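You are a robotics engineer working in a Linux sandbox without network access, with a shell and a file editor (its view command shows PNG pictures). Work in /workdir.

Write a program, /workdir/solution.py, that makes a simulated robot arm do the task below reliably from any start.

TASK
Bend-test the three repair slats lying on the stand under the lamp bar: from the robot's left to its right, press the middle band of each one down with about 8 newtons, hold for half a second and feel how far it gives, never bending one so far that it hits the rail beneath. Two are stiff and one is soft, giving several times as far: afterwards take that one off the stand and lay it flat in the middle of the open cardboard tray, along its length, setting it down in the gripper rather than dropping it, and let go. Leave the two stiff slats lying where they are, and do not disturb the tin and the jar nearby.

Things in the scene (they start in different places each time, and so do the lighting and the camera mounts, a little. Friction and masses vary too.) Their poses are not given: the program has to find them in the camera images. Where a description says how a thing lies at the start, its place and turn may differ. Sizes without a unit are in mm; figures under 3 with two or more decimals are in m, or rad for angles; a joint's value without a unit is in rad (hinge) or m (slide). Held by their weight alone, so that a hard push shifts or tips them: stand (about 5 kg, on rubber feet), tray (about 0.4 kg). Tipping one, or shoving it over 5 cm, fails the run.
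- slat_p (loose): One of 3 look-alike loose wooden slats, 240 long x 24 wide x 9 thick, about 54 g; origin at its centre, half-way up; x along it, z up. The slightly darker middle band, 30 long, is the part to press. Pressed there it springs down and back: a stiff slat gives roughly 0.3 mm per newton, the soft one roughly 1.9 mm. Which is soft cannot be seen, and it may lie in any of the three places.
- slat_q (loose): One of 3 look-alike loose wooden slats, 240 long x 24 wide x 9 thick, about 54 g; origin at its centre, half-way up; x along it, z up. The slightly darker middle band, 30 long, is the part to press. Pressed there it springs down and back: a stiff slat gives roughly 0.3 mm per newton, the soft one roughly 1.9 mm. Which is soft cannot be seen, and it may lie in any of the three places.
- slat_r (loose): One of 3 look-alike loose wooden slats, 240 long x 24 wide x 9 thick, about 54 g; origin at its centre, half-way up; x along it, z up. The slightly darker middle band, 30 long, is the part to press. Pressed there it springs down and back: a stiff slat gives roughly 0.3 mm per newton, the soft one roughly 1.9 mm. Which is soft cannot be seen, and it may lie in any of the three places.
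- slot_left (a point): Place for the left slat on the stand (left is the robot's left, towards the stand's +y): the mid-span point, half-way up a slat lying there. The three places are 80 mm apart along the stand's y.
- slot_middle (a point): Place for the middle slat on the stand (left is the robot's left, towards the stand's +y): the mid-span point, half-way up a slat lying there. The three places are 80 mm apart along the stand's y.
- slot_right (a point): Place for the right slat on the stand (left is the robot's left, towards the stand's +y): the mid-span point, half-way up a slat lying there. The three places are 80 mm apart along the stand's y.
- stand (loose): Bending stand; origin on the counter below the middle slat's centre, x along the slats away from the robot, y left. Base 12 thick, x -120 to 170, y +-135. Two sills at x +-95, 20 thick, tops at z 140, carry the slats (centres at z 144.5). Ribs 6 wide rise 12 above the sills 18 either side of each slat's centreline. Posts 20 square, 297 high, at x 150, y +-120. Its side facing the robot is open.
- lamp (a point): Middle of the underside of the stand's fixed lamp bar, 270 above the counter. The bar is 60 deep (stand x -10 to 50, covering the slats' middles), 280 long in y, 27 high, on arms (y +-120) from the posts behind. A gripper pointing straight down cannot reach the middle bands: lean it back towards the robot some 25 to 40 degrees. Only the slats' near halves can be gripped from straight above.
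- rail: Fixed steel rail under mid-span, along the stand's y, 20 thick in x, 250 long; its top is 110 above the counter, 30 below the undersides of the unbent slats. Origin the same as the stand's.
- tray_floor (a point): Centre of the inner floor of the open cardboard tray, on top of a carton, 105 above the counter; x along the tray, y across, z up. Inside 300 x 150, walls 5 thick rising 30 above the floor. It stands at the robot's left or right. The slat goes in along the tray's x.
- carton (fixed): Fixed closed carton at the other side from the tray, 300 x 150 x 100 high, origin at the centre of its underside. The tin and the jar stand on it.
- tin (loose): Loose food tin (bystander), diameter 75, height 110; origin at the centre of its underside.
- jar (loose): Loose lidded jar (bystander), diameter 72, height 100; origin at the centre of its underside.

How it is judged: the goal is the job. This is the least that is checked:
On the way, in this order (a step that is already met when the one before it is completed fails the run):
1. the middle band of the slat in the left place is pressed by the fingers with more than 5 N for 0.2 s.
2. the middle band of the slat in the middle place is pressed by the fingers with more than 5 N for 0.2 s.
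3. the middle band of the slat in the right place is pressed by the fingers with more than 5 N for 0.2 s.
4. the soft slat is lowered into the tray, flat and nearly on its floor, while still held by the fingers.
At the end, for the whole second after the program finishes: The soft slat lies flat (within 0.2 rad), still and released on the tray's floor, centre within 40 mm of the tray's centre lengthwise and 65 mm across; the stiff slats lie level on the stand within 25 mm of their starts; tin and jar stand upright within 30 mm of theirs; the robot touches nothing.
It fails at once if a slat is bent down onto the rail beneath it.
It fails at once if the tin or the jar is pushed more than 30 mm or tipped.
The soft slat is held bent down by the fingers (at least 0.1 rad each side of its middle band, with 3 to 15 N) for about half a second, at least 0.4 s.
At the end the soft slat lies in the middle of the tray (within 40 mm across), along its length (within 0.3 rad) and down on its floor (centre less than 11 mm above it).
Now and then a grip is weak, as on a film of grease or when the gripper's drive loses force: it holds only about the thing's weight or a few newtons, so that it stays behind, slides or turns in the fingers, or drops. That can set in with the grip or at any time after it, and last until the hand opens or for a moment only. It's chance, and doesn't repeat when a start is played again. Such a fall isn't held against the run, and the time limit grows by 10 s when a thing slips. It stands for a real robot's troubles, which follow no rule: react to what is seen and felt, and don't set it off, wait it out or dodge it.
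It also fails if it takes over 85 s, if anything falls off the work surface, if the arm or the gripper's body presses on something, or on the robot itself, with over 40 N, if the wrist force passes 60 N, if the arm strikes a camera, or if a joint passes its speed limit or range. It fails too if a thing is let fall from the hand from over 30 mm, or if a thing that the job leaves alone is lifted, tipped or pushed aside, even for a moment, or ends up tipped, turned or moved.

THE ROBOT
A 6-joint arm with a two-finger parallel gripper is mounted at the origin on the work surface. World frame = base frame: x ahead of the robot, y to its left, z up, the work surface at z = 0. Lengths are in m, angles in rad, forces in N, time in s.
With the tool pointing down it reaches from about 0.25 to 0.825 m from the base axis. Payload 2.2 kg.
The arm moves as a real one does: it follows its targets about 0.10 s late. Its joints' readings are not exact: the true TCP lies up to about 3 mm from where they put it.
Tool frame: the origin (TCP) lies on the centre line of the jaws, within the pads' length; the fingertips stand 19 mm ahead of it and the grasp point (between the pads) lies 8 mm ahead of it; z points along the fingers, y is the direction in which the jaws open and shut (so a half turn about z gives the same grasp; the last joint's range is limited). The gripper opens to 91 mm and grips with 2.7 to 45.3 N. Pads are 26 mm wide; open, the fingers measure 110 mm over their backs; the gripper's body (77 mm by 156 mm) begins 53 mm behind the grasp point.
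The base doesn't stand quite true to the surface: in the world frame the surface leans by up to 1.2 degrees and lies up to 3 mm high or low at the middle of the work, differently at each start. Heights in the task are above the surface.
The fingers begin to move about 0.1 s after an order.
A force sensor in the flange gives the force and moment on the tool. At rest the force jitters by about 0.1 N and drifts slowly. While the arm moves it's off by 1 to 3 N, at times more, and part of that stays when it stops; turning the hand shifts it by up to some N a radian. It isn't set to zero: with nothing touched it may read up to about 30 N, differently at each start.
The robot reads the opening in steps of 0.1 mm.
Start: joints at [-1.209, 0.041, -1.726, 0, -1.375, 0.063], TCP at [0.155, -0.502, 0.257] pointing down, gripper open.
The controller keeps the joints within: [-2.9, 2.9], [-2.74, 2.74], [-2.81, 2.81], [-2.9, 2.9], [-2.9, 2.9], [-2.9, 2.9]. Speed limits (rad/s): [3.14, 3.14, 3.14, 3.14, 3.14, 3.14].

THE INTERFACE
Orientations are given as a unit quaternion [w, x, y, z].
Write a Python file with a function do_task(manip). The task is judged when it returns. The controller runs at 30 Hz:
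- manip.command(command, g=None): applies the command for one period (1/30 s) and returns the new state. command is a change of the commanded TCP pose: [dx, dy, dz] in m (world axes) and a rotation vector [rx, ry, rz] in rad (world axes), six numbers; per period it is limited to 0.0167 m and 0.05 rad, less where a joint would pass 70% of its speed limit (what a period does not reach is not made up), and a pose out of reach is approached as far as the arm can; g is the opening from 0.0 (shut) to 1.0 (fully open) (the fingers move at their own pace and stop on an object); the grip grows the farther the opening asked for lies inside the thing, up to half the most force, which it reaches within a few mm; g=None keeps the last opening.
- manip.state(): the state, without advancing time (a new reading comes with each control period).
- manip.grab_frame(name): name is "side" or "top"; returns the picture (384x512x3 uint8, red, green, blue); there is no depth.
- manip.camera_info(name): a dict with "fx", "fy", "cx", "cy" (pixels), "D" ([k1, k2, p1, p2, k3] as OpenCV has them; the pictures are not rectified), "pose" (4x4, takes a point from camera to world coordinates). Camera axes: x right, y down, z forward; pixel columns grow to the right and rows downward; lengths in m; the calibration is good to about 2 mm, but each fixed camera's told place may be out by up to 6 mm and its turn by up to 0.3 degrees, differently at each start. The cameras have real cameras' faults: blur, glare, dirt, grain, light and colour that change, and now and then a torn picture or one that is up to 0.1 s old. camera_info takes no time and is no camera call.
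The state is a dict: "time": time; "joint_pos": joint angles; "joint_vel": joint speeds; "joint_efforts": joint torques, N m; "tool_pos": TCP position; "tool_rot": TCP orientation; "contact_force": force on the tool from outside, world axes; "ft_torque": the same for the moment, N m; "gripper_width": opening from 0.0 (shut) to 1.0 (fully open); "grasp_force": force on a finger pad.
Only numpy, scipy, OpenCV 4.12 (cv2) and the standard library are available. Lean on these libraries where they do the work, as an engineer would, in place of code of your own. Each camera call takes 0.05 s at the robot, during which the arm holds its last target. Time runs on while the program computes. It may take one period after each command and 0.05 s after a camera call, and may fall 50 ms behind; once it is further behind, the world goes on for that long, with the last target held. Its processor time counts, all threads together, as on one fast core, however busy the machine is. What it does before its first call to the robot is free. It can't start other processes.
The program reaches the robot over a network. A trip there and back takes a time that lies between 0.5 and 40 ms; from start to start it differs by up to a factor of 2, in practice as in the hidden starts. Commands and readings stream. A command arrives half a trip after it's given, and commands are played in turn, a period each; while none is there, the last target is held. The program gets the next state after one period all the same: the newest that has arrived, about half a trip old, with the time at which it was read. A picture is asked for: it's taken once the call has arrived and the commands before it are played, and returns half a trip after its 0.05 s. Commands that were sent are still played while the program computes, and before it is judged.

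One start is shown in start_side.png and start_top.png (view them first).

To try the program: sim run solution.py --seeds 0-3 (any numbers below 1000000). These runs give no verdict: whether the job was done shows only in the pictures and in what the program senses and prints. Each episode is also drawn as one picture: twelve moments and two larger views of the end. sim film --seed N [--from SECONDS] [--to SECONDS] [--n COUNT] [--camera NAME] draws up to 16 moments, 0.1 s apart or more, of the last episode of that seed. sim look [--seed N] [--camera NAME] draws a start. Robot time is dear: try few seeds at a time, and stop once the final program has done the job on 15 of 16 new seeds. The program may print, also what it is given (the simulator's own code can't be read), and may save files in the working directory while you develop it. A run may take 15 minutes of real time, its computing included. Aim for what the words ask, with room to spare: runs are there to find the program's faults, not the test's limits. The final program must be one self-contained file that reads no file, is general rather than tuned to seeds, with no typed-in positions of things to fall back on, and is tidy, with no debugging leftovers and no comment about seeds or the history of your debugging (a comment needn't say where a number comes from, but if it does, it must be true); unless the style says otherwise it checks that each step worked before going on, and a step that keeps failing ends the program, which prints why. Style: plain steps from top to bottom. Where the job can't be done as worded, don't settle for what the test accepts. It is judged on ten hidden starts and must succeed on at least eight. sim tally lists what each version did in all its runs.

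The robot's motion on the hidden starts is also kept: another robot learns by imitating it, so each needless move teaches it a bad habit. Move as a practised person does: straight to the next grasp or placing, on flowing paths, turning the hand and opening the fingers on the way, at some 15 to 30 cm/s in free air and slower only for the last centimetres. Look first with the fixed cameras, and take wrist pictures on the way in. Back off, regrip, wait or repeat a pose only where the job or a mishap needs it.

View /workdir/start_side.png

View /workdir/start_top.png

```bash
cd /workdir; ls -la; sim --help; sim run --help; sim look --help; nproc; python3 -V
```

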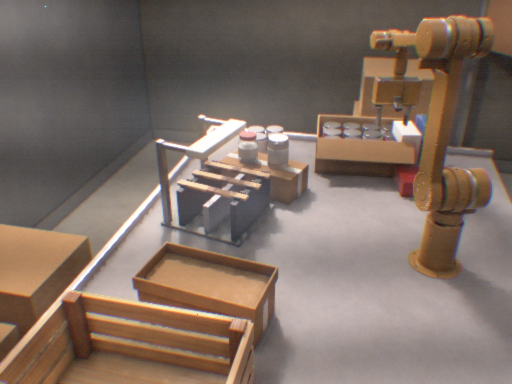

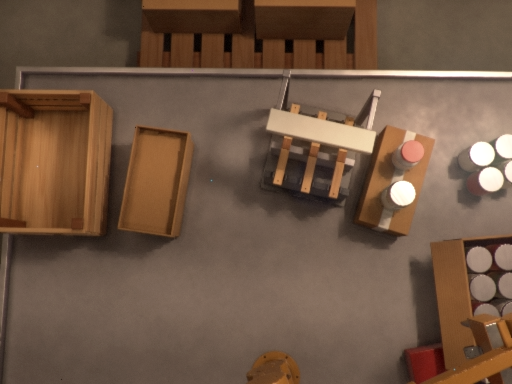

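```text
total 528
drwxr-xr-x  3 agent agent   4096 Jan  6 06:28 .
drwxr-xr-x 23 root  root    4096 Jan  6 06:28 ..
drwxr-xr-x  2 agent agent   4096 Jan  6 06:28 pics
-rw-r--r--  1 agent agent 278055 Jan  1  1970 start_side.png
-rw-r--r--  1 agent agent 245856 Jan  1  1970 start_top.png
usage: sim [-h] {run,look,film,tally} ...

positional arguments:
  {run,look,film,tally}

options:
  -h, --help            show this help message and exit
usage: sim run [-h] [--seeds SEEDS] [--film] program

positional arguments:
  program

options:
  -h, --help     show this help message and exit
  --seeds SEEDS
  --film
usage: sim look [-h] [--seed SEED] [--camera CAMERA]

options:
  -h, --help       show this help message and exit
  --seed SEED
  --camera CAMERA
4
Python 3.13.15
```

```bash
cd /workdir; mkdir -p data; cat > grab.py <<'E'
import numpy as np, cv2, pickle, time, os
def do_task(manip):
    d={'info':{n:manip.camera_info(n) for n in('side','top')},'state':manip.state()}
    d['img']={n:[manip.grab_frame(n) for _ in range(3)] for n in('side','top')}
    k=len(os.listdir('/workdir/data'))
    pickle.dump(d,open('/workdir/data/g%d_%d.pkl'%(k,int(abs(d['info']['top']['pose'][0][3])*1e6)),'wb'))
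    print(d['info'],d['state'],manip.state()['time'])
E
sim run grab.py --seeds 0-1; ls data pics; sim look --seed 2; sim tally
```

```text
seed 0: ran (1.67 s)
  peaks (forces smoothed over 0.04 s; joint_speed as a share of its limit): {'wrist_N': 0.02, 'joint_speed': 0.0}
  printed:
    {'side': {'fx': 488.384, 'fy': 488.15999999999997, 'cx': 255.15866666666668, 'cy': 190.46533333333335, 'D': array([0., 0., 0., 0., 0.]), 'pose': array([[-0.97484497, -0.10555461,  0.19630462,  0.23492839],
           [-0.22279927,  0.48578099, -0.84520845,  1.24518569],
           [-0.0061454 , -0.86768373, -0.49707864,  0.88910579],
           [ 0.        ,  0.        ,  0.        ,  1.        ]])}, 'top': {'fx': 491.6266666666666, 'fy': 491.6266666666666, 'cx': 260.72666666666663, 'cy': 203.44666666666666, 'D': array([-0.0057,  0.    ,  0.    ,  0.    ,  0.    ]), 'pose': array([[ 0.01101872, -0.99164107,  0.12855571,  0.341022  ],
           [-0.99988125, -0.00954144,  0.01210159,  0.00630643],
           [-0.01077382, -0.12867379, -0.99162845,  1.51941873],
           [ 0.        ,  0.        ,  0.        ,  1.        ]])}} {'time': 0.0, 'joint_pos': array([-1.20939964e+00,  4.16121562e-02, -1.72705220e+00,  1.34731135e-04,
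           -1.37459943e+00,  6.25867553e-02]), 'joint_vel': array([ 0.00055421, -0.00018832, -0.00046441, -0.00055183, -0.00142719,
           -0.00019663]), 'joint_efforts': array([-6.42131832e-02, -1.93906013e+01,  1.28068362e+01, -4.61790837e-01,
           -1.48417958e-03,  2.02333022e-03]), 'tool_pos': array([ 0.15444817, -0.50136797,  0.25665114]), 'tool_rot': array([-5.08789576e-04,  8.04474040e-01, -5.93987219e-01, -6.66087835e-04]), 'contact_force': array([  3.6980653 ,   6.42033451, -10.71021356]), 'ft_torque': array([ 0.21529861, -0.02325654,  0.06128469]), 'grasp_force': 0.0, 'gripper_width': 0.9992991677617171} 0.3667
seed 1: ran (1.64 s)
  peaks (forces smoothed over 0.04 s; joint_speed as a share of its limit): {'wrist_N': 0.02, 'joint_speed': 0.0}
  printed:
    {'side': {'fx': 488.384, 'fy': 488.15999999999997, 'cx': 255.15866666666668, 'cy': 190.46533333333335, 'D': array([0., 0., 0., 0., 0.]), 'pose': array([[-0.97979474, -0.1088874 ,  0.16776708,  0.26550421],
           [-0.19947568,  0.47098425, -0.85929232,  1.25339416],
           [ 0.01455046, -0.87539555, -0.48318829,  0.87136698],
           [ 0.        ,  0.        ,  0.        ,  1.        ]])}, 'top': {'fx': 491.6266666666666, 'fy': 491.6266666666666, 'cx': 260.72666666666663, 'cy': 203.44666666666666, 'D': array([-0.0057,  0.    ,  0.    ,  0.    ,  0.    ]), 'pose': array([[ 0.01460423, -0.99309481,  0.11640195,  0.36469116],
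           [-0.99963791, -0.01713249, -0.02074916,  0.04553927],
           [ 0.02260014, -0.11605678, -0.99298543,  1.50130678],
           [ 0.        ,  0.        ,  0.        ,  1.        ]])}} {'time': 0.0, 'joint_pos': array([-1.20941629e+00,  4.16271024e-02, -1.72705889e+00,  1.18687969e-04,
           -1.37459426e+00,  6.26027859e-02]), 'joint_vel': array([-3.62983612e-04,  2.25428184e-04, -1.57214584e-04, -3.56591581e-05,
           -5.14048175e-05,  5.64816947e-04]), 'joint_efforts': array([ 2.19991688e-01, -1.36477091e+01,  1.27836047e+01, -4.27161503e-01,
           -8.88215446e-03,  4.98091395e-03]), 'tool_pos': array([ 0.15443538, -0.50137131,  0.2566406 ]), 'tool_rot': array([-5.06647520e-04,  8.04465262e-01, -5.93999096e-01, -6.77270988e-04]), 'contact_force': array([ 0.76619735, -6.61076125, -2.77499596]), 'ft_torque': array([0.02031734, 0.00211918, 0.01468738]), 'grasp_force': 0.0, 'gripper_width': 0.9992991677617171} 0.3417
2 run
data:
g0_364691.pkl
g1_341021.pkl

pics:
picture: /workdir/pics/look_1.png
version 1, grab.py: 2 runs, on seeds 0-1; peak wrist force 0 N, highest fall 0 mm, largest shift of a thing to be left alone 0 mm
The program as it stands hasn't run.
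```

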